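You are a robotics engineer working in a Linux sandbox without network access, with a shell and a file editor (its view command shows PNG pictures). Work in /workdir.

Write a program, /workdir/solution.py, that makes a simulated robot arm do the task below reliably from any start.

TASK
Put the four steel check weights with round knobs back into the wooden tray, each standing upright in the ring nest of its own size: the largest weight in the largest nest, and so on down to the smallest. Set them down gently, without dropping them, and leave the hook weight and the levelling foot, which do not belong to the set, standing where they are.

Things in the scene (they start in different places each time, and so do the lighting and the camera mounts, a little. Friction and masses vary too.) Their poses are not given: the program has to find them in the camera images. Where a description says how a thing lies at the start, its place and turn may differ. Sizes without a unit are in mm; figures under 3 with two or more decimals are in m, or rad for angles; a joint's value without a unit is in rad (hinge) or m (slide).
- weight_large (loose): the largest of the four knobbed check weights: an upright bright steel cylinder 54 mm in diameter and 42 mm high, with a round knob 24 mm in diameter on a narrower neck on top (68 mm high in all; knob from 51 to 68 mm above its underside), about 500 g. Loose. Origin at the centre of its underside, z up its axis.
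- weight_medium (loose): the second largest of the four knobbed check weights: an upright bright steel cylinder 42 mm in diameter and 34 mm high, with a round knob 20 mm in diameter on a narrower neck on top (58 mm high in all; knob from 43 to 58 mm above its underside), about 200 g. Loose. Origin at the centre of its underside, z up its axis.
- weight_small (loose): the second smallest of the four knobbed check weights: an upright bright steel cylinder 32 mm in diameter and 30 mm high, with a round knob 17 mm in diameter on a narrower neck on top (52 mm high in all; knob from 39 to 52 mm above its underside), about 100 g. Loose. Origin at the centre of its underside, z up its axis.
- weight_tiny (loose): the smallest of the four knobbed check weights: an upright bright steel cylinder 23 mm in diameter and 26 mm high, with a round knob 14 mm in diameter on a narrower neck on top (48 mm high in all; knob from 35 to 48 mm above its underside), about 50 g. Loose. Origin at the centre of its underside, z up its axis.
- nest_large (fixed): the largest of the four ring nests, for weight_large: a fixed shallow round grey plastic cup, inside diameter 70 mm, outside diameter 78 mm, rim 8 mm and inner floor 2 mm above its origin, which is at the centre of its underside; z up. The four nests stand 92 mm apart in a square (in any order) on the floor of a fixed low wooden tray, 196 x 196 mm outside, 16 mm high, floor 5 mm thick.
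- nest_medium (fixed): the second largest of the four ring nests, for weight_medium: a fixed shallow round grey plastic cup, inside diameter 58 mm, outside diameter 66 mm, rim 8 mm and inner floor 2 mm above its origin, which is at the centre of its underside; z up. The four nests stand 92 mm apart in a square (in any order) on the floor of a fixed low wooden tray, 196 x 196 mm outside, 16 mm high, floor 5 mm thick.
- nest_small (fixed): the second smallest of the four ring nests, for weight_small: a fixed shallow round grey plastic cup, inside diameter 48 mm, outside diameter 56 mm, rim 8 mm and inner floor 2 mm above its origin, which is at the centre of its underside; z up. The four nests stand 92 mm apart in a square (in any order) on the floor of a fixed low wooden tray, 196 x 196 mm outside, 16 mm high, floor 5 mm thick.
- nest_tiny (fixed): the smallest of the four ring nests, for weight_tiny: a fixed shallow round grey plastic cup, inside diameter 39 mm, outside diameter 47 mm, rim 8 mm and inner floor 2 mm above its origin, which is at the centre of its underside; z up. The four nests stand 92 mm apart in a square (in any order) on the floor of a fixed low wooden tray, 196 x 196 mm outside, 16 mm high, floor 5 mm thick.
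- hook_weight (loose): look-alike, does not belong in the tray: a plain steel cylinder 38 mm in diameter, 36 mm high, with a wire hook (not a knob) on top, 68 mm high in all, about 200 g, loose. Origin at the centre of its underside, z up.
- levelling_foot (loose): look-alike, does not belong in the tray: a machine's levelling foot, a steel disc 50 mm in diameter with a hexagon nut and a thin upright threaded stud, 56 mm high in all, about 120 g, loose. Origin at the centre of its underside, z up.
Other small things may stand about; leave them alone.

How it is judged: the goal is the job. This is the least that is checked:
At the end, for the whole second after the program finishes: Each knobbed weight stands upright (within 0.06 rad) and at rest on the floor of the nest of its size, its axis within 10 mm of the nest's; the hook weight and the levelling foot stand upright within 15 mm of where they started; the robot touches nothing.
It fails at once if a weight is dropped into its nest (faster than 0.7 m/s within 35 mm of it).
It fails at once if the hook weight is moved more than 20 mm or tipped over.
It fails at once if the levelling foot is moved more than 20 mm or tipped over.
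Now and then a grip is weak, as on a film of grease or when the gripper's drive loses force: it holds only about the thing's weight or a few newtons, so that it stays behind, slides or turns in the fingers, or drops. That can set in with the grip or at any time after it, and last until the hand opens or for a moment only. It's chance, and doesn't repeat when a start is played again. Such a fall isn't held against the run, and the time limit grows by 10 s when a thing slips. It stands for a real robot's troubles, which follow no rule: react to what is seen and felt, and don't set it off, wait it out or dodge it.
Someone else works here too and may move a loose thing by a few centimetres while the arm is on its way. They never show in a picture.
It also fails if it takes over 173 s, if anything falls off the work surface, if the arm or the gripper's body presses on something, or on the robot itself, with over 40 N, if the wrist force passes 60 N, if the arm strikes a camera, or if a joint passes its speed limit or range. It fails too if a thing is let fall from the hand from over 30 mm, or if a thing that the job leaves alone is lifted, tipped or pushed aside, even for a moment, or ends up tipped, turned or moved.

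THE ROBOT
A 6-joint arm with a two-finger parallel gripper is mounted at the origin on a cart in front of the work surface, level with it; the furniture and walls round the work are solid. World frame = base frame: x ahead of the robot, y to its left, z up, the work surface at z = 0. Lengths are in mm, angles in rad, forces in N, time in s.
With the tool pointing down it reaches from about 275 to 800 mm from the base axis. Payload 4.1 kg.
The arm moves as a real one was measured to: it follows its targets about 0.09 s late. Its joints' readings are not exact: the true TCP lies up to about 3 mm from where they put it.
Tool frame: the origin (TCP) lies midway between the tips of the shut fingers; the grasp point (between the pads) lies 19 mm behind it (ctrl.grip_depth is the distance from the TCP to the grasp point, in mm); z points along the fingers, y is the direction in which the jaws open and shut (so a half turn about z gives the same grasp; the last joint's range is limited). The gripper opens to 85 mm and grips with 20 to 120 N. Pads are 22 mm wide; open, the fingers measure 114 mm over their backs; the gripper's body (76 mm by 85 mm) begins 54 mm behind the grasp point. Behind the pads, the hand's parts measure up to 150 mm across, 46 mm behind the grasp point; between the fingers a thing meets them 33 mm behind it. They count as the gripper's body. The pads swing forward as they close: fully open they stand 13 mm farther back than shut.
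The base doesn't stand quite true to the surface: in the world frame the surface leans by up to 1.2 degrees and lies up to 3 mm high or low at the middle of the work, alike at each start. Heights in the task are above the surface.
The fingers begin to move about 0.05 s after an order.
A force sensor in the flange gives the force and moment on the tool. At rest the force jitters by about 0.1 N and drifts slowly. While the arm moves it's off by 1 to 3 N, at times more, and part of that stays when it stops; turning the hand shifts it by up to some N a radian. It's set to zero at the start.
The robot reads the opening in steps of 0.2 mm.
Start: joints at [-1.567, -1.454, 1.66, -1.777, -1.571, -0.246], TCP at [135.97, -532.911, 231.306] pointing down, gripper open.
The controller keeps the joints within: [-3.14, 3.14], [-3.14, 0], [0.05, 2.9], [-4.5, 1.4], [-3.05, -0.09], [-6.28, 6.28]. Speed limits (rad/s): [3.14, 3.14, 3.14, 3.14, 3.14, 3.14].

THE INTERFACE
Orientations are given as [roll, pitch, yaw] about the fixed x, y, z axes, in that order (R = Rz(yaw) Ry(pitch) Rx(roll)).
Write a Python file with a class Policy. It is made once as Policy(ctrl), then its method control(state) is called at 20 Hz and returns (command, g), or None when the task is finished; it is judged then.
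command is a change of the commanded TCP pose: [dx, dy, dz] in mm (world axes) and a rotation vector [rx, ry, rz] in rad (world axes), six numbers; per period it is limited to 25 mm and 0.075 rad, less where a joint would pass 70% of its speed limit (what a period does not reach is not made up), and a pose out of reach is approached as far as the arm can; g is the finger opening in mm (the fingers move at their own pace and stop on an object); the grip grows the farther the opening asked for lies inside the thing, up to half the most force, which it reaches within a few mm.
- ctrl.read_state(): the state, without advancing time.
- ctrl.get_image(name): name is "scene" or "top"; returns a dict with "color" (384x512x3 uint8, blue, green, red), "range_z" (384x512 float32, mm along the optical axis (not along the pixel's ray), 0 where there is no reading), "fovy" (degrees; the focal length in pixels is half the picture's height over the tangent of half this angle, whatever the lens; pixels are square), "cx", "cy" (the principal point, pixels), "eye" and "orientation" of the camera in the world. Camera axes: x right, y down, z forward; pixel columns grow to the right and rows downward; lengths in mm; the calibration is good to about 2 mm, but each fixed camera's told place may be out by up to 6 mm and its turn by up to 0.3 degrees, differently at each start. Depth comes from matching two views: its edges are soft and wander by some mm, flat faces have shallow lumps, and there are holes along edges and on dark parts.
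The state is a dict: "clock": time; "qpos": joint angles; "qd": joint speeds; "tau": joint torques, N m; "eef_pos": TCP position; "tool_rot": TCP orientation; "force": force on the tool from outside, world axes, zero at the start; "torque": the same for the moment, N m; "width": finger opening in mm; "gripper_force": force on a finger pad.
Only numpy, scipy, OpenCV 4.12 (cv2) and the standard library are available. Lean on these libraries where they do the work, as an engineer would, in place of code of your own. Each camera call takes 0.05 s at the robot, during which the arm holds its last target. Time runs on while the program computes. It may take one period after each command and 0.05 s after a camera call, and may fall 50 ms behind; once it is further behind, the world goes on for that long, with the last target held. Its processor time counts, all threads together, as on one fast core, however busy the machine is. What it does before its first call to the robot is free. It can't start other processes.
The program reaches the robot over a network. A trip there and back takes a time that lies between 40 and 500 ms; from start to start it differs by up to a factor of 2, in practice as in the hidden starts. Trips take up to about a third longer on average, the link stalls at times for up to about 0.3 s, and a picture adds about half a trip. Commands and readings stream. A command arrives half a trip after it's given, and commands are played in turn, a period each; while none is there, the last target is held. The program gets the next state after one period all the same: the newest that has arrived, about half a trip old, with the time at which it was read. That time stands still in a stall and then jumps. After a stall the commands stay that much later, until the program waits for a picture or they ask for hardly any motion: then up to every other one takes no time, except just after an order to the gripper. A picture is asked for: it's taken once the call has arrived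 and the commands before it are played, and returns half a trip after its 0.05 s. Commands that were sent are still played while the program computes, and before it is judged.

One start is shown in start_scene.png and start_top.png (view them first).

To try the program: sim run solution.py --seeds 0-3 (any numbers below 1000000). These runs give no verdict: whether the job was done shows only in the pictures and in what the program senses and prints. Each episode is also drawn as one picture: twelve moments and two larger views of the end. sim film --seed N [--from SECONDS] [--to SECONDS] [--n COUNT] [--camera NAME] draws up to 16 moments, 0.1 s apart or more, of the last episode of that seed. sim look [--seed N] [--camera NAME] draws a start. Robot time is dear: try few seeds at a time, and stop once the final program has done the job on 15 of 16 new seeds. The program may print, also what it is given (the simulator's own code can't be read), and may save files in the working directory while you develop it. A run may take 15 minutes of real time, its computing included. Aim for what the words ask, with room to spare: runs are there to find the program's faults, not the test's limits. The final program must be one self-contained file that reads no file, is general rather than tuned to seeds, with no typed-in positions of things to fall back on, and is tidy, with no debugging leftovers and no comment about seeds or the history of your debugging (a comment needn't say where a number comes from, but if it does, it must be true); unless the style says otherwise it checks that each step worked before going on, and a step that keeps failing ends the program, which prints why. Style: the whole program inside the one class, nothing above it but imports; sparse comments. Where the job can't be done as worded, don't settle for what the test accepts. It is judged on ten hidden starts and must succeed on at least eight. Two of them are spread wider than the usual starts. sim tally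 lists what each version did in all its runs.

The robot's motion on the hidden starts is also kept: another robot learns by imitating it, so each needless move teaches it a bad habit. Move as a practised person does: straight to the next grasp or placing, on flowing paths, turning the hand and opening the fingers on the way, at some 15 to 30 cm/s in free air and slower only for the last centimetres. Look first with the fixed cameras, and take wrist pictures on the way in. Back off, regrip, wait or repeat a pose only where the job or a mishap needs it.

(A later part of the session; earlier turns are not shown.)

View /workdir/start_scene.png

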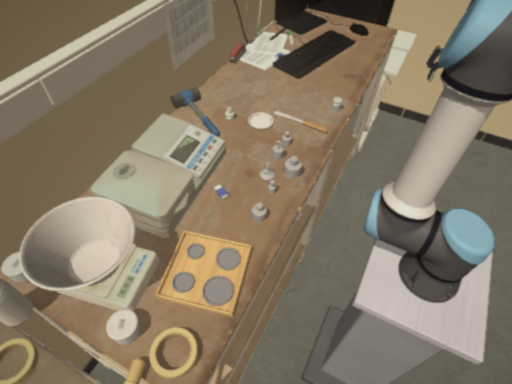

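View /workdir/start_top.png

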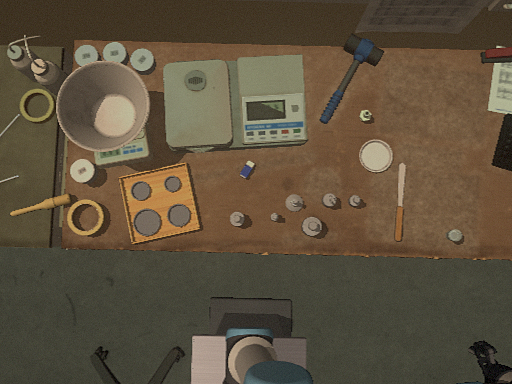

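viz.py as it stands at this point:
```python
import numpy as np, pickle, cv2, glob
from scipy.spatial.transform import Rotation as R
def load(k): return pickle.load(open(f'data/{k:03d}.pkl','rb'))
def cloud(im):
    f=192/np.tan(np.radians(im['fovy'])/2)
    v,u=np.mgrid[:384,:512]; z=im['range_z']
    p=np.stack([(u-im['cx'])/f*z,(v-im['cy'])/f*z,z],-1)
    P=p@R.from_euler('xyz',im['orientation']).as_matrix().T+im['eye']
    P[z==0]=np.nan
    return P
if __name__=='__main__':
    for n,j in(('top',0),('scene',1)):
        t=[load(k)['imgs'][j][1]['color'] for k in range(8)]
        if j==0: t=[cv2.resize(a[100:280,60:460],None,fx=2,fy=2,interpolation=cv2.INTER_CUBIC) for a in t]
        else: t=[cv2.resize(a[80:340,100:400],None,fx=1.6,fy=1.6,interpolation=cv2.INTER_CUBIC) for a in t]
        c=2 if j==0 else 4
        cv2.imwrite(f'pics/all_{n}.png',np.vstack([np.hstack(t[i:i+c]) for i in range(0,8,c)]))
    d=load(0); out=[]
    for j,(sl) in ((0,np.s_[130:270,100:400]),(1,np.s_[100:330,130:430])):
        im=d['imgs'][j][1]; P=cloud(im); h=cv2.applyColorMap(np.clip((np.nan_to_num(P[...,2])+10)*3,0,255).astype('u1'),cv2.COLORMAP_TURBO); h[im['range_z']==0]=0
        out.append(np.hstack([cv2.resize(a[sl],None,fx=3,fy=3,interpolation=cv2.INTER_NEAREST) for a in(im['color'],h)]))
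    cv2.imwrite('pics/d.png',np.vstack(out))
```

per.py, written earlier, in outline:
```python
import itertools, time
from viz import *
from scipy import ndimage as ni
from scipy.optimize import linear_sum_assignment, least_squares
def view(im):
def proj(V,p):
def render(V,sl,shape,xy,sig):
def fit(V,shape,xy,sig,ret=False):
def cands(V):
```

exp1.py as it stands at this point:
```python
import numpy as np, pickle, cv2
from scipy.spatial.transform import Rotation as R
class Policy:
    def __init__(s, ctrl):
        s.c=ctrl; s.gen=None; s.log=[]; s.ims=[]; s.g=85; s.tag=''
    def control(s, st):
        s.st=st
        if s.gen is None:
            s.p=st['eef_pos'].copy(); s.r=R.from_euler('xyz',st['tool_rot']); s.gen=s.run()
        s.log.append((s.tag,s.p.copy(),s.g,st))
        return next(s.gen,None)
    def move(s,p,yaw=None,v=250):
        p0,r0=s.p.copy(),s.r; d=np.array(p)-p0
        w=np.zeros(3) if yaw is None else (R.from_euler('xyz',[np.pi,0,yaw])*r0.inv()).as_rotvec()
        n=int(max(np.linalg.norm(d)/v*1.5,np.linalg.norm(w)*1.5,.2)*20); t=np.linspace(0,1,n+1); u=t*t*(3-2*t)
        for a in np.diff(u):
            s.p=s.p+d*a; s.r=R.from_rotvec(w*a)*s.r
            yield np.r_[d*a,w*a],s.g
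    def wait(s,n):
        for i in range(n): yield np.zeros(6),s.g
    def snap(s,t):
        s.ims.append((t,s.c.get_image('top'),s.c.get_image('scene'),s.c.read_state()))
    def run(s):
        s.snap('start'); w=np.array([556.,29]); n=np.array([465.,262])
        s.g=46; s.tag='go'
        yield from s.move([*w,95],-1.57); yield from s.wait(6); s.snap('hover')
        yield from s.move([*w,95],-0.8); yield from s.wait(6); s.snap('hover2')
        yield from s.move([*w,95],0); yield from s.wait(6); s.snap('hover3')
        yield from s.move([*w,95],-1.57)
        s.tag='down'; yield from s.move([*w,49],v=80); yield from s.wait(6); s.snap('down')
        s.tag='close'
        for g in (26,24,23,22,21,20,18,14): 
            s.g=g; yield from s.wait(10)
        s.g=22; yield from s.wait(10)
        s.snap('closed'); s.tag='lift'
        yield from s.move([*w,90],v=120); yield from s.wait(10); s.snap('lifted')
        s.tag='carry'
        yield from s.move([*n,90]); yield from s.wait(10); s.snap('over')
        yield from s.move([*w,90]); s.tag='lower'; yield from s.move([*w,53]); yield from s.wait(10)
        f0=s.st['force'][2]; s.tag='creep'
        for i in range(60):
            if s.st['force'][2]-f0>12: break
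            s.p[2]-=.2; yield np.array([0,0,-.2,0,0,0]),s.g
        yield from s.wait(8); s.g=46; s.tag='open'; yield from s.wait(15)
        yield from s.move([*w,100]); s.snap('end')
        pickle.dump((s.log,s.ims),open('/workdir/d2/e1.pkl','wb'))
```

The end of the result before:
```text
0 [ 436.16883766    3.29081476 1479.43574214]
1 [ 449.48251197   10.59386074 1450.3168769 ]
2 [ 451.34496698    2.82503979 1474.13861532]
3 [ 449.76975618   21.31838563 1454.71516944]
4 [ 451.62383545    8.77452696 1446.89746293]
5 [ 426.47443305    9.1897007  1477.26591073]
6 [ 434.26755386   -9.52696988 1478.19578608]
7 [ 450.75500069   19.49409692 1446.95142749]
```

```bash
cd /workdir; sim run exp1.py --seeds 2; cat > an4.py <<'E'
from viz import *
np.set_printoptions(precision=2,suppress=True,linewidth=190)
log,ims=pickle.load(open('d2/e1.pkl','rb'))
last=None
for i,(t,p,g,s) in enumerate(log):
    if t in('creep','open') or i%4==0: print(t,s['clock'],p,s['eef_pos']-p,g,s['width'],round(s['gripper_force'],1),s['force'],s['torque']*100)
from per import view,proj
rows=[]
for t,a,b,s in ims:
  if t in('hover','hover2','hover3','closed','lifted','over'):
    row=[]
    for im,dz in((a,300),(b,50)):
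        V=view(im); u,v=proj(V,s['eef_pos']+[0,0,dz]).astype(int); sl=np.s_[max(v-50,0):max(v-50,0)+100,u-50:u+50]
        h=cv2.applyColorMap(np.clip((np.nan_to_num(V['P'][...,2])+10)*(.4 if dz>100 else 1),0,255).astype('u1'),cv2.COLORMAP_TURBO); h[V['z']==0]=255
        row+=[cv2.resize(x[sl],None,fx=3,fy=3,interpolation=cv2.INTER_CUBIC) for x in(im['color'],h)]
    rows.append(np.vstack(row))
cv2.imwrite('pics/d.png',np.hstack(rows))
E
python3 an4.py
```

View /workdir/pics/d.png

```text
seed 2: stopped at 12.92 s: the force at the wrist passed 60 N (12.92 s)
  peaks (forces smoothed over 0.04 s; joint_speed as a share of its limit): {'wrist_N': 63.46, 'joint_speed': 0.32}; upsets: ['weight_large was moved 19 mm at 3.7 s']
seed 2 drawn, picture: /workdir/pics/film_9_2.png
1 run
Traceback (most recent call last):
  File "/workdir/an4.py", line 3, in <module>
    log,ims=pickle.load(open('d2/e1.pkl','rb'))
                        ~~~~^^^^^^^^^^^^^^^^^^
FileNotFoundError: [Errno 2] No such file or directory: 'd2/e1.pkl'
```

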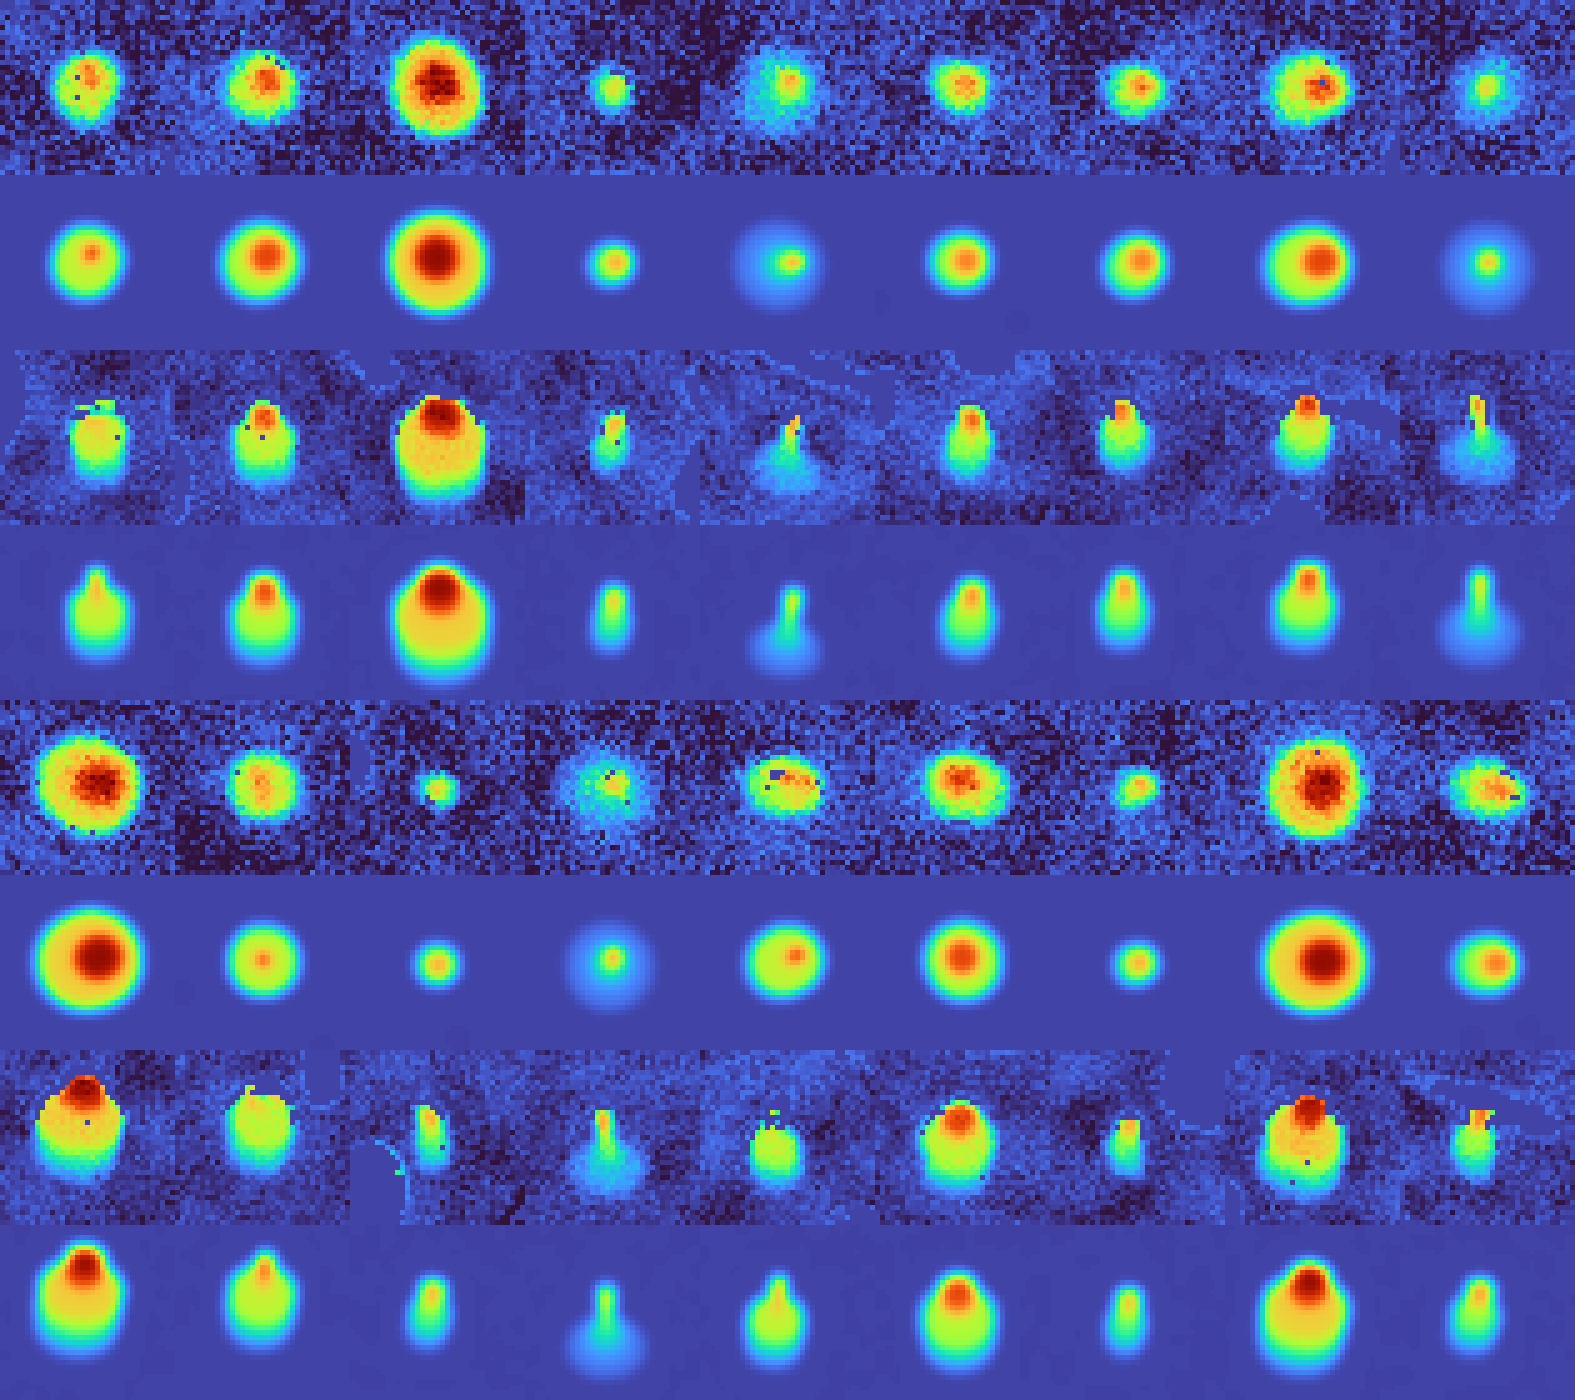

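View /workdir/pics/film_9_2.png

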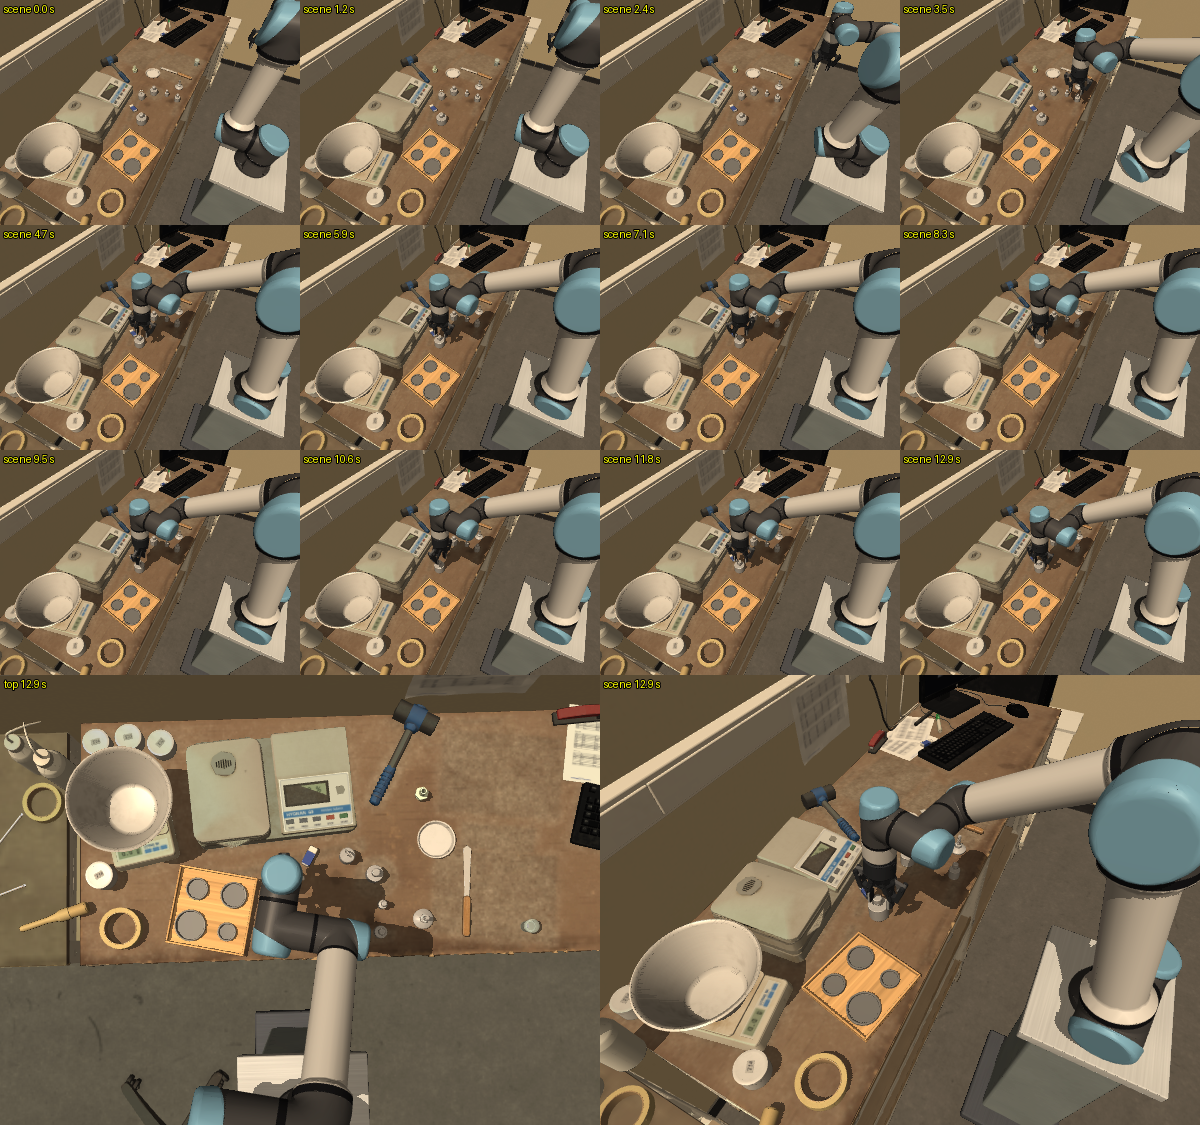

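```bash
cd /workdir; python3 - <<'E'
s=open('exp1.py').read()
s=s.replace("import numpy as np, pickle, cv2","import numpy as np, pickle, cv2, sys\nsys.path.insert(0,'/workdir')\nimport per")
s=s.replace("s.c.read_state()))\n","s.c.read_state()))\n        pickle.dump((s.log,s.ims),open('/workdir/d2/e1.pkl','wb'))\n")
s=s.replace("        yield from s.move([*w,95],-1.57)\n","""        V=per.view(s.ims[1][2]); P=V['P']; m=(np.hypot(P[...,0]-w[0],P[...,1]-w[1])<45)&(P[...,2]>25)&(P[...,2]<70)
        w=per.fit(V,per.SH['large'],np.median(P[m][:,:2],0),1.)[0]+[3,-2]; print(w)
        yield from s.move([*w,95],-1.57)
""")
s=s.replace("f0>12","f0>8")
open('exp1.py','w').write(s)
E
sim run exp1.py --seeds 2; python3 an4.py
```

View /workdir/pics/d.png

```text
seed 2: ran (30.39 s, 0.23 s of it while the program computed)
  peaks (forces smoothed over 0.04 s; joint_speed as a share of its limit): {'wrist_N': 13.72, 'joint_speed': 0.31}; upsets: ['weight_large was moved 19 mm at 3.7 s']
  printed:
    [571.1  19.6]
seed 2 drawn, picture: /workdir/pics/film_10_2.png
1 run
 0.0 [ 135.98 -532.9   231.29] [0. 0. 0.] 85 85.34 0.0 [0. 0. 0.] [-0.02  0.19  0.14]
go 0.6917 [ 138.69 -529.28  230.41] [-2.69 -3.62  0.91] 46 85.34 0.0 [ 0.14  0.13 -0.14] [-0.62 -1.61 -0.98]
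go 0.8917 [ 146.44 -518.9   227.9 ] [ -8.56 -11.41   2.72] 46 58.99 0.0 [-0.11 -0.76  0.4 ] [-3.6   2.6   1.81]
go 1.075 [ 158.73 -502.46  223.91] [-15.07 -20.15   4.86] 46 46.07 0.0 [-0.4  -1.42  0.97] [-2.53  3.76  1.03]
go 1.2833 [ 175.03 -480.67  218.62] [-19.92 -26.66   6.46] 46 46.07 0.0 [-0.08 -1.4  -0.02] [-1.43 -0.08 -0.67]
go 1.4833 [ 194.8  -454.21  212.2 ] [-24.41 -32.72   7.95] 46 46.07 0.0 [ 0.21 -1.17 -0.95] [-1.03  1.81  1.05]
go 1.6917 [ 217.53 -423.81  204.83] [-27.38 -36.73   8.94] 46 46.07 0.0 [-0.47 -0.87 -0.35] [-1.71  1.76  2.68]
go 1.8917 [ 242.69 -390.15  196.67] [-30.41 -40.82   9.92] 46 46.07 0.0 [-0.55 -0.51  0.73] [-0.97  0.76 -0.56]
go 2.0917 [ 269.75 -353.95  187.88] [-32.82 -44.08  10.71] 46 46.07 0.0 [-0.42 -0.88 -0.24] [ 0.3  -1.08  1.62]
go 2.2917 [ 298.19 -315.9   178.66] [-34.56 -46.46  11.3 ] 46 46.07 0.0 [ 0.4  -0.35 -0.18] [-1.5   2.28  0.06]
go 2.4917 [ 327.48 -276.71  169.15] [-35.67 -48.    11.65] 46 46.07 0.0 [-0.5  -0.46 -0.32] [-0.31 -0.59  0.05]
go 2.6917 [ 357.11 -237.08  159.54] [-36.16 -48.65  11.81] 46 46.07 0.0 [-0.43 -0.9   0.13] [0.96 0.48 2.21]
go 2.8917 [ 386.53 -197.72  149.99] [-36.02 -48.47  11.73] 46 46.07 0.0 [-1.18 -0.1  -0.69] [ 0.15 -0.44  0.33]
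go 3.0917 [ 415.23 -159.32  140.68] [-35.24 -47.42  11.5 ] 46 46.07 0.0 [ 0.05 -0.28 -0.09] [2.36 0.39 0.94]
go 3.2917 [ 442.69 -122.59  131.77] [-33.8  -45.48  11.05] 46 46.07 0.0 [ 0.46 -1.21 -0.36] [2.5  0.63 1.59]
go 3.4917 [468.37 -88.23 123.43] [-31.74 -42.68  10.39] 46 46.07 0.0 [-0.73 -1.08  0.27] [ 2.13 -1.21  1.59]
go 3.6833 [491.76 -56.94 115.85] [-30.08 -40.43   9.83] 46 46.07 0.0 [-0.47 -1.97  0.55] [ 3.27 -1.79  1.56]
go 3.8917 [512.32 -29.44 109.17] [-25.66 -34.47   8.39] 46 46.07 0.0 [-0.08 -0.35  0.14] [ 1.47 -0.75  2.04]
go 4.0917 [529.53  -6.41 103.59] [-21.67 -29.07   7.06] 46 46.07 0.0 [ 0.49 -1.09  0.15] [ 2.65 -0.08  0.01]
go 4.2917 [542.87  11.44  99.26] [-17.01 -22.81   5.53] 46 46.07 0.0 [ 0.23 -0.12 -0.41] [ 3.56 -2.03  2.47]
go 4.4833 [551.81  23.4   96.36] [-12.23 -16.36   3.97] 46 46.07 0.0 [-0.38 -0.29  0.16] [ 3.53 -1.66  0.02]
go 4.6833 [555.83  28.77  95.06] [-6.1  -8.12  1.95] 46 46.07 0.0 [-0.3  -1.34  0.58] [ 3.33 -2.52  3.16]
go 4.8833 [556.  29.  95.] [-0.91 -1.15  0.27] 46 46.07 0.0 [ 0.7  -0.89  0.25] [ 5.58 -1.69  0.39]
go 5.6667 [556.  29.  95.] [-0.02 -0.    0.02] 46 46.07 0.0 [-0.01 -1.01 -0.04] [ 1.21 -1.92  2.48]
go 5.8667 [556.  29.  95.] [-0.02 -0.02  0.01] 46 46.07 0.0 [-0.11 -1.06  0.1 ] [0.81 0.54 1.73]
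go 6.075 [556.  29.  95.] [-0.01  0.    0.01] 46 46.07 0.0 [-0.53 -0.46  0.42] [1.03 0.56 0.75]
go 6.275 [556.  29.  95.] [-0.02 -0.01  0.  ] 46 46.07 0.0 [ 0.24 -1.71 -0.57] [2.25 0.5  1.58]
go 6.475 [556.  29.  95.] [-0.01 -0.01  0.03] 46 46.07 0.0 [-0.4  -0.14 -0.28] [ 2.13 -1.21  1.36]
go 6.675 [556.  29.  95.] [-0.01 -0.02  0.01] 46 46.07 0.0 [ 0.06 -0.17 -0.6 ] [ 0.61 -1.44 -1.57]
go 6.8667 [556.  29.  95.] [-0.   -0.03  0.03] 46 46.07 0.0 [0.32 0.33 0.64] [ 0.37 -0.49 -0.98]
go 7.075 [556.  29.  95.] [-0.02 -0.02  0.01] 46 46.07 0.0 [0.02 0.22 0.18] [ 0.58 -0.28  1.01]
go 7.85 [556.  29.  95.] [-0.02 -0.01  0.01] 46 46.07 0.0 [-0.39  0.28  0.26] [-0.77  0.67 -2.05]
go 8.05 [556.  29.  95.] [-0.03 -0.01  0.01] 46 46.07 0.0 [0.31 0.7  0.48] [-1.69  0.02  0.  ]
go 8.2417 [556.  29.  95.] [ 0.   -0.01  0.03] 46 46.07 0.0 [-0.49  0.75 -0.29] [-0.56 -0.86 -1.36]
go 8.45 [556.  29.  95.] [-0.01  0.    0.03] 46 46.07 0.0 [ 1.11  0.12 -0.4 ] [ 1.38 -0.92  0.29]
go 8.6417 [556.  29.  95.] [ 0.   -0.02  0.03] 46 46.07 0.0 [ 0.46 -0.19  0.06] [ 1.86  0.69 -0.79]
go 8.85 [556.  29.  95.] [-0.02 -0.01  0.01] 46 46.07 0.0 [-0.34  1.21  0.55] [-1.76  0.81 -1.02]
go 9.05 [556.  29.  95.] [-0.01 -0.01  0.02] 46 46.07 0.0 [-0.26  0.88 -0.07] [-0.95 -0.58 -1.38]
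go 9.9667 [556.08  28.95  95.  ] [-0.09  0.03  0.02] 46 46.07 0.0 [-0.57  1.03 -0.05] [-1.65 -0.33 -2.32]
go 10.1667 [556.68  28.58  95.  ] [-0.65  0.39  0.02] 46 46.07 0.0 [-0.46  0.99 -0.1 ] [-0.99  0.36  0.51]
go 10.3667 [557.76  27.91  95.  ] [-1.26  0.77  0.02] 46 46.07 0.0 [-0.52  0.68 -0.11] [ 0.43 -0.42 -1.52]
go 10.5667 [559.23  27.    95.  ] [-1.74  1.05  0.02] 46 46.07 0.0 [-0.38  0.85 -0.49] [ 0.11 -0.3  -2.13]
go 10.7583 [560.96  25.93  95.  ] [-2.16  1.31  0.01] 46 46.07 0.0 [-0.08  0.96 -0.42] [1.37 0.29 0.95]
go 10.9667 [562.84  24.77  95.  ] [-2.31  1.39  0.01] 46 46.07 0.0 [-0.02  1.17  0.13] [-0.84  0.06 -1.69]
go 11.1667 [564.77  23.58  95.  ] [-2.36  1.44  0.03] 46 46.07 0.0 [-0.3   1.03 -0.05] [-0.01 -0.3  -0.98]
go 11.3667 [566.63  22.43  95.  ] [-2.29  1.4   0.03] 46 46.07 0.0 [-0.5  -0.07 -0.34] [ 0.58 -1.42 -0.27]
go 11.5667 [568.3   21.39  95.  ] [-2.1   1.28  0.01] 46 46.07 0.0 [-0.34  0.26 -0.66] [-0.56  0.28  0.33]
go 11.7667 [569.68  20.54  95.  ] [-1.76  1.05  0.02] 46 46.07 0.0 [0.24 0.12 0.67] [0.13 1.07 1.48]
go 11.9667 [570.65  19.93  95.  ] [-1.28  0.77  0.01] 46 46.07 0.0 [0.07 0.05 0.47] [ 0.73 -0.54  0.59]
go 12.1583 [571.11  19.65  95.  ] [-0.7   0.39  0.01] 46 46.07 0.0 [-0.39  0.11 -0.42] [ 0.35 -2.57 -0.33]
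down 12.3583 [571.13  19.64  91.21] [-0.12  0.05  3.81] 46 46.07 0.0 [ 0.12 -0.28  0.18] [2.93 0.75 0.75]
down 12.5667 [571.13  19.64  78.03] [ 0.07 -0.03 14.85] 46 46.07 0.0 [ 0.08 -0.88  0.03] [2.31 0.21 1.34]
down 12.7667 [571.13  19.64  62.15] [ 0.04 -0.02 19.3 ] 46 46.07 0.0 [ 0.   -0.38  0.45] [0.78 0.09 0.58]
down 12.9583 [571.13  19.64  50.76] [-0.   -0.01 15.56] 46 46.07 0.0 [ 0.66 -0.53  0.25] [ 0.99 -0.5  -1.14]
down 13.1583 [571.13  19.64  49.  ] [-0.01 -0.02  4.21] 46 46.07 0.0 [-0.24 -0.91  0.17] [0.   0.6  2.05]
down 13.3667 [571.13  19.64  49.  ] [-0.07  0.   -0.01] 46 46.07 0.0 [-0.4  -0.56  0.3 ] [ 0.02 -1.6  -0.16]
close 14.15 [571.13  19.64  49.  ] [-0.02 -0.    0.01] 26 46.07 0.0 [-0.37 -0.62  0.27] [-0.17  0.72  0.67]
close 14.35 [571.13  19.64  49.  ] [-0.02  0.01  0.  ] 26 26.01 0.0 [-0.44 -0.65  0.45] [ 0.55 -0.29  0.37]
close 14.55 [571.13  19.64  49.  ] [-0.01 -0.03  0.01] 24 26.01 0.0 [-0.37 -0.59  0.16] [ 1.16 -2.11  1.66]
close 14.75 [571.13  19.64  49.  ] [ 0.   -0.04  0.05] 24 23.970000000000002 0.6 [-0.13 -0.86  1.1 ] [ 0.28  6.82 -0.49]
close 14.95 [571.13  19.64  49.  ] [ 0.01 -0.02  0.05] 24 23.970000000000002 0.7 [-0.49 -0.35  0.87] [0.91 8.44 1.22]
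close 15.15 [571.13  19.64  49.  ] [-0.   -0.01  0.05] 23 23.970000000000002 0.7 [-0.66 -0.46  1.05] [ 0.88 10.08  0.66]
close 15.35 [571.13  19.64  49.  ] [ 0.04 -0.05  0.15] 23 23.290000000000003 14.6 [-1.44 -0.36  1.97] [ 0.69 28.74  1.52]
close 15.55 [571.13  19.64  49.  ] [ 0.03 -0.02  0.13] 22 23.290000000000003 14.6 [-0.98 -0.41  2.35] [ 1.32 28.76  0.05]
close 15.75 [571.13  19.64  49.  ] [ 0.06 -0.02  0.21] 22 22.610000000000003 32.1 [-1.75 -0.49  3.43] [ 3.81 42.45  1.48]
close 15.95 [571.13  19.64  49.  ] [ 0.06 -0.02  0.21] 22 22.610000000000003 32.1 [-1.59 -0.61  3.42] [ 0.94 40.63  0.34]
close 16.15 [571.13  19.64  49.  ] [ 0.04 -0.03  0.2 ] 21 22.610000000000003 32.1 [-1.44 -0.49  3.52] [ 3.34 40.54  0.63]
close 16.3417 [571.13  19.64  49.  ] [ 0.1  -0.05  0.28] 21 22.1 50.8 [-1.8  -0.65  4.63] [ 3.31 51.24 -0.51]
close 16.55 [571.13  19.64  49.  ] [ 0.09 -0.04  0.28] 20 22.1 50.8 [-1.36 -0.42  4.68] [ 3.93 52.14 -0.39]
close 16.7417 [571.13  19.64  49.  ] [ 0.11 -0.04  0.3 ] 20 21.76 58.5 [-1.21 -0.52  5.04] [ 5.1  48.72 -1.08]
close 16.95 [571.13  19.64  49.  ] [ 0.11 -0.04  0.31] 20 21.76 58.5 [-1.45 -0.46  4.69] [ 4.74 49.01  0.89]
close 17.15 [571.13  19.64  49.  ] [ 0.13 -0.03  0.32] 18 21.76 58.5 [-1.48 -0.17  4.9 ] [ 3.85 49.54  0.85]
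close 17.3417 [571.13  19.64  49.  ] [ 0.11 -0.05  0.31] 18 21.76 58.5 [-1.5  -0.48  5.05] [ 4.43 48.08 -0.49]
close 17.55 [571.13  19.64  49.  ] [ 0.11 -0.03  0.32] 14 21.76 58.5 [-1.63 -0.4   4.75] [ 4.9  48.74  1.33]
close 17.75 [571.13  19.64  49.  ] [ 0.11 -0.04  0.31] 14 21.76 58.5 [-1.61 -0.29  4.72] [ 5.57 49.49 -0.02]
close 17.95 [571.13  19.64  49.  ] [ 0.12 -0.03  0.29] 14 21.76 58.5 [-1.67 -0.56  4.86] [ 3.45 48.79 -0.34]
close 18.15 [571.13  19.64  49.  ] [ 0.13 -0.04  0.3 ] 22 21.76 58.5 [-1.62 -0.44  4.64] [ 4.38 49.94  0.33]
close 18.35 [571.13  19.64  49.  ] [ 0.11 -0.05  0.29] 22 22.1 48.5 [-0.46 -0.7   3.39] [ 3.75 24.11  0.75]
lift 19.3167 [571.13  19.64  53.26] [ 0.12 -0.05 -3.99] 22 22.270000000000003 46.9 [-0.82 -0.3   4.26] [ 2.49 34.28 -0.69]
lift 19.5167 [571.13  19.64  75.57] [ -0.51   0.08 -24.55] 22 22.270000000000003 46.1 [-0.31 -0.62 -6.59] [ 2.82  4.04 -0.29]
lift 19.7167 [571.13  19.64  90.  ] [ -0.36   0.05 -19.44] 22 22.270000000000003 46.1 [-0.13 -1.61 -5.14] [1.81 0.64 0.39]
lift 19.9083 [571.13  19.64  90.  ] [-0.08  0.02 -2.01] 22 22.270000000000003 46.2 [-0.24 -0.43 -5.2 ] [ 1.07 -1.49  0.18]
lift 20.1167 [571.13  19.64  90.  ] [-0.29  0.04 -0.39] 22 22.270000000000003 46.2 [ 0.07 -0.32 -5.81] [ 1.6   0.25 -0.08]
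carry 20.8917 [569.86  22.54  90.  ] [ 0.94 -2.83 -0.43] 22 22.270000000000003 46.2 [-0.23 -0.32 -6.06] [ 1.58 -1.36  0.87]
carry 21.0833 [560.74  43.36  90.  ] [  9.37 -22.1   -0.45] 22 22.270000000000003 46.1 [ 0.6  -0.49 -5.77] [-6.95 -3.52 -1.19]
carry 21.2917 [545.13  79.03  90.  ] [ 17.72 -41.22  -0.48] 22 22.270000000000003 46.1 [ 0.51 -1.38 -5.3 ] [-19.1   -7.69   0.19]
carry 21.4917 [525.75 123.28  90.  ] [ 22.97 -53.06  -0.46] 22 22.270000000000003 46.1 [ 0.3  -2.11 -5.35] [-5.78 -2.34  2.22]
carry 21.6917 [505.34 169.88  90.  ] [ 24.72 -56.91  -0.42] 22 22.270000000000003 46.1 [-0.64 -1.3  -4.17] [-0.97 -0.1   0.32]
carry 21.8833 [486.64 212.58  90.  ] [ 23.91 -55.07  -0.39] 22 22.270000000000003 46.1 [ 0.42 -2.76 -4.16] [4.5  3.08 1.82]
carry 22.0917 [472.39 245.12  90.  ] [ 18.03 -41.72  -0.38] 22 22.270000000000003 46.1 [ 0.4  -0.76 -4.57] [9.7  3.05 1.01]
carry 22.2917 [465.32 261.26  90.  ] [  9.61 -22.66  -0.4 ] 22 22.270000000000003 46.1 [-0.8  -0.21 -4.93] [14.1   5.85  0.83]
carry 22.4917 [465. 262.  90.] [ 1.02 -3.17 -0.38] 22 22.270000000000003 46.1 [-0.99 -0.24 -5.13] [19.17  6.72  2.61]
carry 22.6917 [465. 262.  90.] [-0.37 -0.07 -0.41] 22 22.270000000000003 46.1 [-0.19 -1.68 -5.78] [3.71 1.35 1.95]
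carry 23.4667 [465.32 261.26  90.  ] [-0.66  0.65 -0.41] 22 22.270000000000003 46.1 [-0.49 -1.48 -5.46] [2.2  1.93 3.18]
carry 23.6833 [472.39 245.12  90.  ] [-7.48 16.24 -0.4 ] 22 22.270000000000003 46.1 [-0.59 -0.53 -5.02] [16.43  7.29  1.95]
carry 23.875 [486.64 212.58  90.  ] [-16.74  37.4   -0.39] 22 22.270000000000003 46.1 [-0.62  0.06 -4.53] [18.14  9.14  0.79]
carry 24.0833 [505.34 169.88  90.  ] [-21.93  49.42  -0.4 ] 22 22.270000000000003 46.1 [-0.69  0.   -4.86] [10.89  5.39  1.92]
carry 24.2417 [525.75 123.28  90.  ] [-28.3   64.09  -0.39] 22 22.270000000000003 46.1 [-0.8  -0.21 -4.75] [7.76 4.92 0.25]
carry 24.4833 [545.13  79.03  90.  ] [-27.17  61.43  -0.42] 22 22.270000000000003 46.1 [-1.48  1.41 -4.53] [36.17 14.79  0.85]
carry 24.675 [560.74  43.36  90.  ] [-24.04  54.46  -0.4 ] 22 22.270000000000003 46.1 [ 0.13 -1.36 -5.62] [-4.74 -0.26  2.51]
carry 24.8833 [569.86  22.54  90.  ] [-15.04  33.75  -0.44] 22 22.270000000000003 46.1 [-0.11 -0.28 -4.9 ] [-8.95 -2.21  0.46]
lower 25.0833 [571.13  19.64  71.5 ] [-4.38  9.32 18.12] 22 22.270000000000003 46.1 [-0.05 -1.07 -5.51] [-15.05  -6.83  -1.01]
lower 25.2667 [571.13  19.64  53.  ] [-0.17  0.19 34.45] 22 22.270000000000003 46.2 [-0.44 -0.85 -2.65] [-7.45  6.71 -0.07]
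lower 25.4833 [571.13  19.64  53.  ] [-0.95  0.13  0.35] 22 22.270000000000003 46.1 [-1.41 -0.76 -6.45] [3.64 7.71 2.25]
lower 25.6833 [571.13  19.64  53.  ] [-0.38  0.06 -0.48] 22 22.270000000000003 46.1 [-0.52 -0.98 -4.49] [3.03 1.42 0.99]
creep 25.7333 [571.13  19.64  52.8 ] [-0.39  0.06 -0.27] 22 22.270000000000003 46.1 [-0.52 -0.84 -4.45] [3.27 2.16 2.78]
creep 25.7833 [571.13  19.64  52.6 ] [-0.35  0.05 -0.03] 22 22.270000000000003 46.1 [-0.32 -0.71 -4.35] [2.15 1.42 2.7 ]
creep 25.8333 [571.13  19.64  52.4 ] [-0.36  0.06  0.16] 22 22.270000000000003 46.1 [-0.37 -1.11 -4.44] [1.85 2.21 1.2 ]
creep 25.875 [571.13  19.64  52.2 ] [-0.36  0.06  0.36] 22 22.270000000000003 46.1 [-0.52 -1.25 -4.19] [1.6  2.28 1.48]
creep 25.9333 [571.13  19.64  52.  ] [-0.35  0.06  0.48] 22 22.270000000000003 46.1 [-0.17 -1.11 -4.25] [1.8  1.53 2.06]
creep 25.9833 [571.13  19.64  51.8 ] [-0.36  0.06  0.5 ] 22 22.270000000000003 46.1 [-0.29 -0.92 -4.4 ] [2.46 2.66 1.35]
creep 26.0333 [571.13  19.64  51.6 ] [-0.35  0.06  0.53] 22 22.270000000000003 46.1 [-0.04 -0.84 -4.35] [2.05 2.6  2.16]
creep 26.0833 [571.13  19.64  51.4 ] [-0.36  0.06  0.52] 22 22.270000000000003 46.1 [-0.2  -1.27 -4.26] [2.18 0.78 1.35]
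creep 26.125 [571.13  19.64  51.2 ] [-0.35  0.06  0.58] 22 22.270000000000003 46.1 [-0.1  -1.31 -4.54] [3.38 1.78 1.88]
creep 26.1667 [571.13  19.64  51.  ] [-0.36  0.06  0.62] 22 22.270000000000003 46.1 [ 0.13 -1.41 -4.58] [3.47 2.73 0.14]
creep 26.2333 [571.13  19.64  50.8 ] [-0.37  0.07  0.53] 22 22.270000000000003 46.1 [-0.14 -1.41 -4.23] [2.34 1.7  3.21]
creep 26.2833 [571.13  19.64  50.6 ] [-0.36  0.05  0.55] 22 22.270000000000003 46.1 [-0.35 -1.03 -4.87] [3.21 1.86 2.69]
creep 26.325 [571.13  19.64  50.4 ] [-0.36  0.06  0.56] 22 22.270000000000003 46.1 [-0.67 -1.1  -4.67] [1.31 0.63 1.14]
creep 26.375 [571.13  19.64  50.2 ] [-0.36  0.05  0.57] 22 22.270000000000003 46.1 [-0.53 -1.27 -4.63] [3.3  1.81 2.94]
creep 26.4333 [571.13  19.64  50.  ] [-0.34  0.05  0.56] 22 22.270000000000003 46.1 [-0.44 -1.31 -4.67] [3.5  0.56 1.93]
creep 26.4833 [571.13  19.64  49.8 ] [-0.37  0.05  0.55] 22 22.270000000000003 46.1 [-0.37 -1.21 -4.84] [1.84 1.04 1.64]
creep 26.525 [571.13  19.64  49.6 ] [-0.36  0.06  0.58] 22 22.270000000000003 46.1 [-0.41 -1.37 -4.98] [3.26 2.21 2.96]
creep 26.5833 [571.13  19.64  49.4 ] [-0.36  0.05  0.55] 22 22.270000000000003 46.1 [-0.72 -1.83 -5.05] [ 0.89 -0.14  3.55]
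creep 26.6333 [571.13  19.64  49.2 ] [-0.34  0.05  0.57] 22 22.270000000000003 46.1 [-0.64 -1.74 -4.86] [ 2.44 -0.85  3.12]
creep 26.675 [571.13  19.64  49.  ] [-0.34  0.06  0.6 ] 22 22.270000000000003 46.1 [-0.58 -1.75 -4.93] [1.17 0.56 1.91]
creep 26.7333 [571.13  19.64  48.8 ] [-0.32  0.05  0.58] 22 22.270000000000003 46.4 [-0.87 -1.65 -2.23] [10.8  12.92  2.18]
creep 26.7833 [571.13  19.64  48.6 ] [-0.23  0.04  0.73] 22 22.270000000000003 46.6 [-1.63 -1.74  0.41] [ 7.43 33.58  2.19]
creep 26.8333 [571.13  19.64  48.4 ] [-0.13  0.03  0.9 ] 22 22.270000000000003 46.9 [-1.85 -1.46  2.74] [ 8.98 43.83  3.34]
creep 26.8833 [571.13  19.64  48.2 ] [-0.01 -0.01  1.07] 22 22.270000000000003 47.1 [-2.49 -1.69  5.12] [11.71 57.32  2.96]
creep 26.9333 [571.13  19.64  48.2 ] [ 0.07 -0.    1.04] 22 22.270000000000003 47.2 [-2.86 -1.27  7.04] [11.56 68.19  1.87]
creep 26.9833 [571.13  19.64  48.2 ] [ 0.19 -0.04  0.99] 22 22.270000000000003 47.4 [-3.36 -0.93  9.15] [12.35 80.96  2.12]
creep 27.0167 [571.13  19.64  48.2 ] [ 0.25 -0.05  0.97] 22 22.270000000000003 47.6 [-3.65 -1.25 10.36] [13.93 86.55  1.64]
creep 27.075 [571.13  19.64  48.2 ] [ 0.36 -0.08  0.9 ] 22 22.270000000000003 47.8 [-4. -1. 13.] [ 14.89 100.87   1.77]
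creep 27.1333 [571.13  19.64  48.2 ] [ 0.44 -0.07  0.88] 22 22.270000000000003 47.8 [-4.01 -1.01 13.7 ] [ 15.7  104.12   3.66]
creep 27.1833 [571.13  19.64  48.2 ] [ 0.46 -0.1   0.91] 22 22.270000000000003 47.8 [-4.03 -0.77 13.7 ] [ 15.05 103.83   0.7 ]
creep 27.2333 [571.13  19.64  48.2 ] [ 0.48 -0.1   0.91] 22 22.270000000000003 47.8 [-4.24 -1.06 13.76] [ 15.29 104.81   0.41]
creep 27.2833 [571.13  19.64  48.2 ] [ 0.46 -0.08  0.9 ] 22 22.270000000000003 47.8 [-4.   -0.75 13.36] [ 14.31 104.16   1.09]
open 27.325 [571.13  19.64  48.2 ] [ 0.47 -0.09  0.92] 46 22.270000000000003 47.8 [-4.25 -1.15 13.54] [ 16.1  102.8    2.64]
open 27.3833 [571.13  19.64  48.2 ] [ 0.46 -0.09  0.9 ] 46 22.270000000000003 47.8 [-3.99 -0.87 13.17] [ 15.76 104.31   1.79]
open 27.425 [571.13  19.64  48.2 ] [ 0.47 -0.07  0.91] 46 22.270000000000003 47.8 [-3.98 -0.98 13.26] [ 15.67 102.77   1.76]
open 27.4833 [571.13  19.64  48.2 ] [ 0.47 -0.1   0.9 ] 46 22.270000000000003 47.8 [-4.21 -0.98 13.61] [ 14.54 102.24   1.59]
open 27.5333 [571.13  19.64  48.2 ] [ 0.35 -0.09  0.69] 46 25.840000000000003 0.0 [-0.91 -2.08 -0.15] [-0.37  1.52  2.63]
open 27.5833 [571.13  19.64  48.2 ] [ 0.07 -0.    0.25] 46 32.980000000000004 0.0 [-0.65 -1.48 -0.41] [1.96 0.63 2.17]
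open 27.6333 [571.13  19.64  48.2 ] [-0.02 -0.    0.07] 46 40.46 0.0 [-0.67 -1.58 -0.04] [3.4  0.5  2.23]
open 27.6833 [571.13  19.64  48.2 ] [-0.01 -0.02  0.06] 46 45.730000000000004 0.0 [-0.28 -1.19  0.31] [ 1.21 -0.11  3.66]
open 27.7333 [571.13  19.64  48.2 ] [ 0.   -0.02  0.03] 46 46.07 0.0 [-0.58 -1.24  0.11] [ 1.59 -0.03  2.79]
open 27.7833 [571.13  19.64  48.2 ] [-0.02 -0.02  0.01] 46 46.07 0.0 [-0.46 -1.31  0.33] [ 1.14 -0.54  1.4 ]
open 27.825 [571.13  19.64  48.2 ] [-0.02 -0.01  0.01] 46 46.07 0.0 [-0.47 -1.14  0.25] [ 2.15 -0.18  1.53]
open 27.8833 [571.13  19.64  48.2 ] [-0.01 -0.01  0.02] 46 46.07 0.0 [-0.55 -1.42  0.2 ] [2.42 0.97 1.71]
open 27.9333 [571.13  19.64  48.2 ] [-0.01  0.    0.02] 46 46.07 0.0 [-0.52 -1.13 -0.04] [-0.32  1.19  2.31]
open 27.9833 [571.13  19.64  48.2 ] [-0.01 -0.01  0.01] 46 46.07 0.0 [-0.35 -1.2   0.01] [1.77 0.8  2.62]
open 28.025 [571.13  19.64  48.2 ] [-0.03 -0.01  0.  ] 46 46.07 0.0 [-0.41 -1.23  0.31] [1.84 0.52 0.87]
open 28.0833 [571.13  19.64  52.04] [-0.03 -0.01 -3.83] 46 46.07 0.0 [-0.45 -1.16  0.29] [1.28 0.61 2.74]
open 28.125 [571.13  19.64  61.63] [ -0.01  -0.02 -13.42] 46 46.07 0.0 [-0.55 -1.16  0.03] [1.57 0.92 1.69]
open 28.175 [571.13  19.64  74.1 ] [ -0.01  -0.01 -25.88] 46 46.07 0.0 [-0.29 -1.34  0.09] [1.96 0.28 3.63]
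open 28.2333 [571.13  19.64  86.57] [ -0.07   0.   -38.34] 46 46.07 0.0 [-0.23 -1.29 -0.32] [ 3.1  -1.66  2.66]
open 28.2833 [571.13  19.64  96.16] [ -0.25   0.02 -46.63] 46 46.07 0.0 [-0.46 -1.47 -1.79] [ 0.24 -4.31  4.08]
open 28.3333 [571.13  19.64 100.  ] [ -0.5    0.04 -45.63] 46 46.07 0.0 [-0.48 -0.79 -2.32] [2.13 0.15 0.7 ]
```

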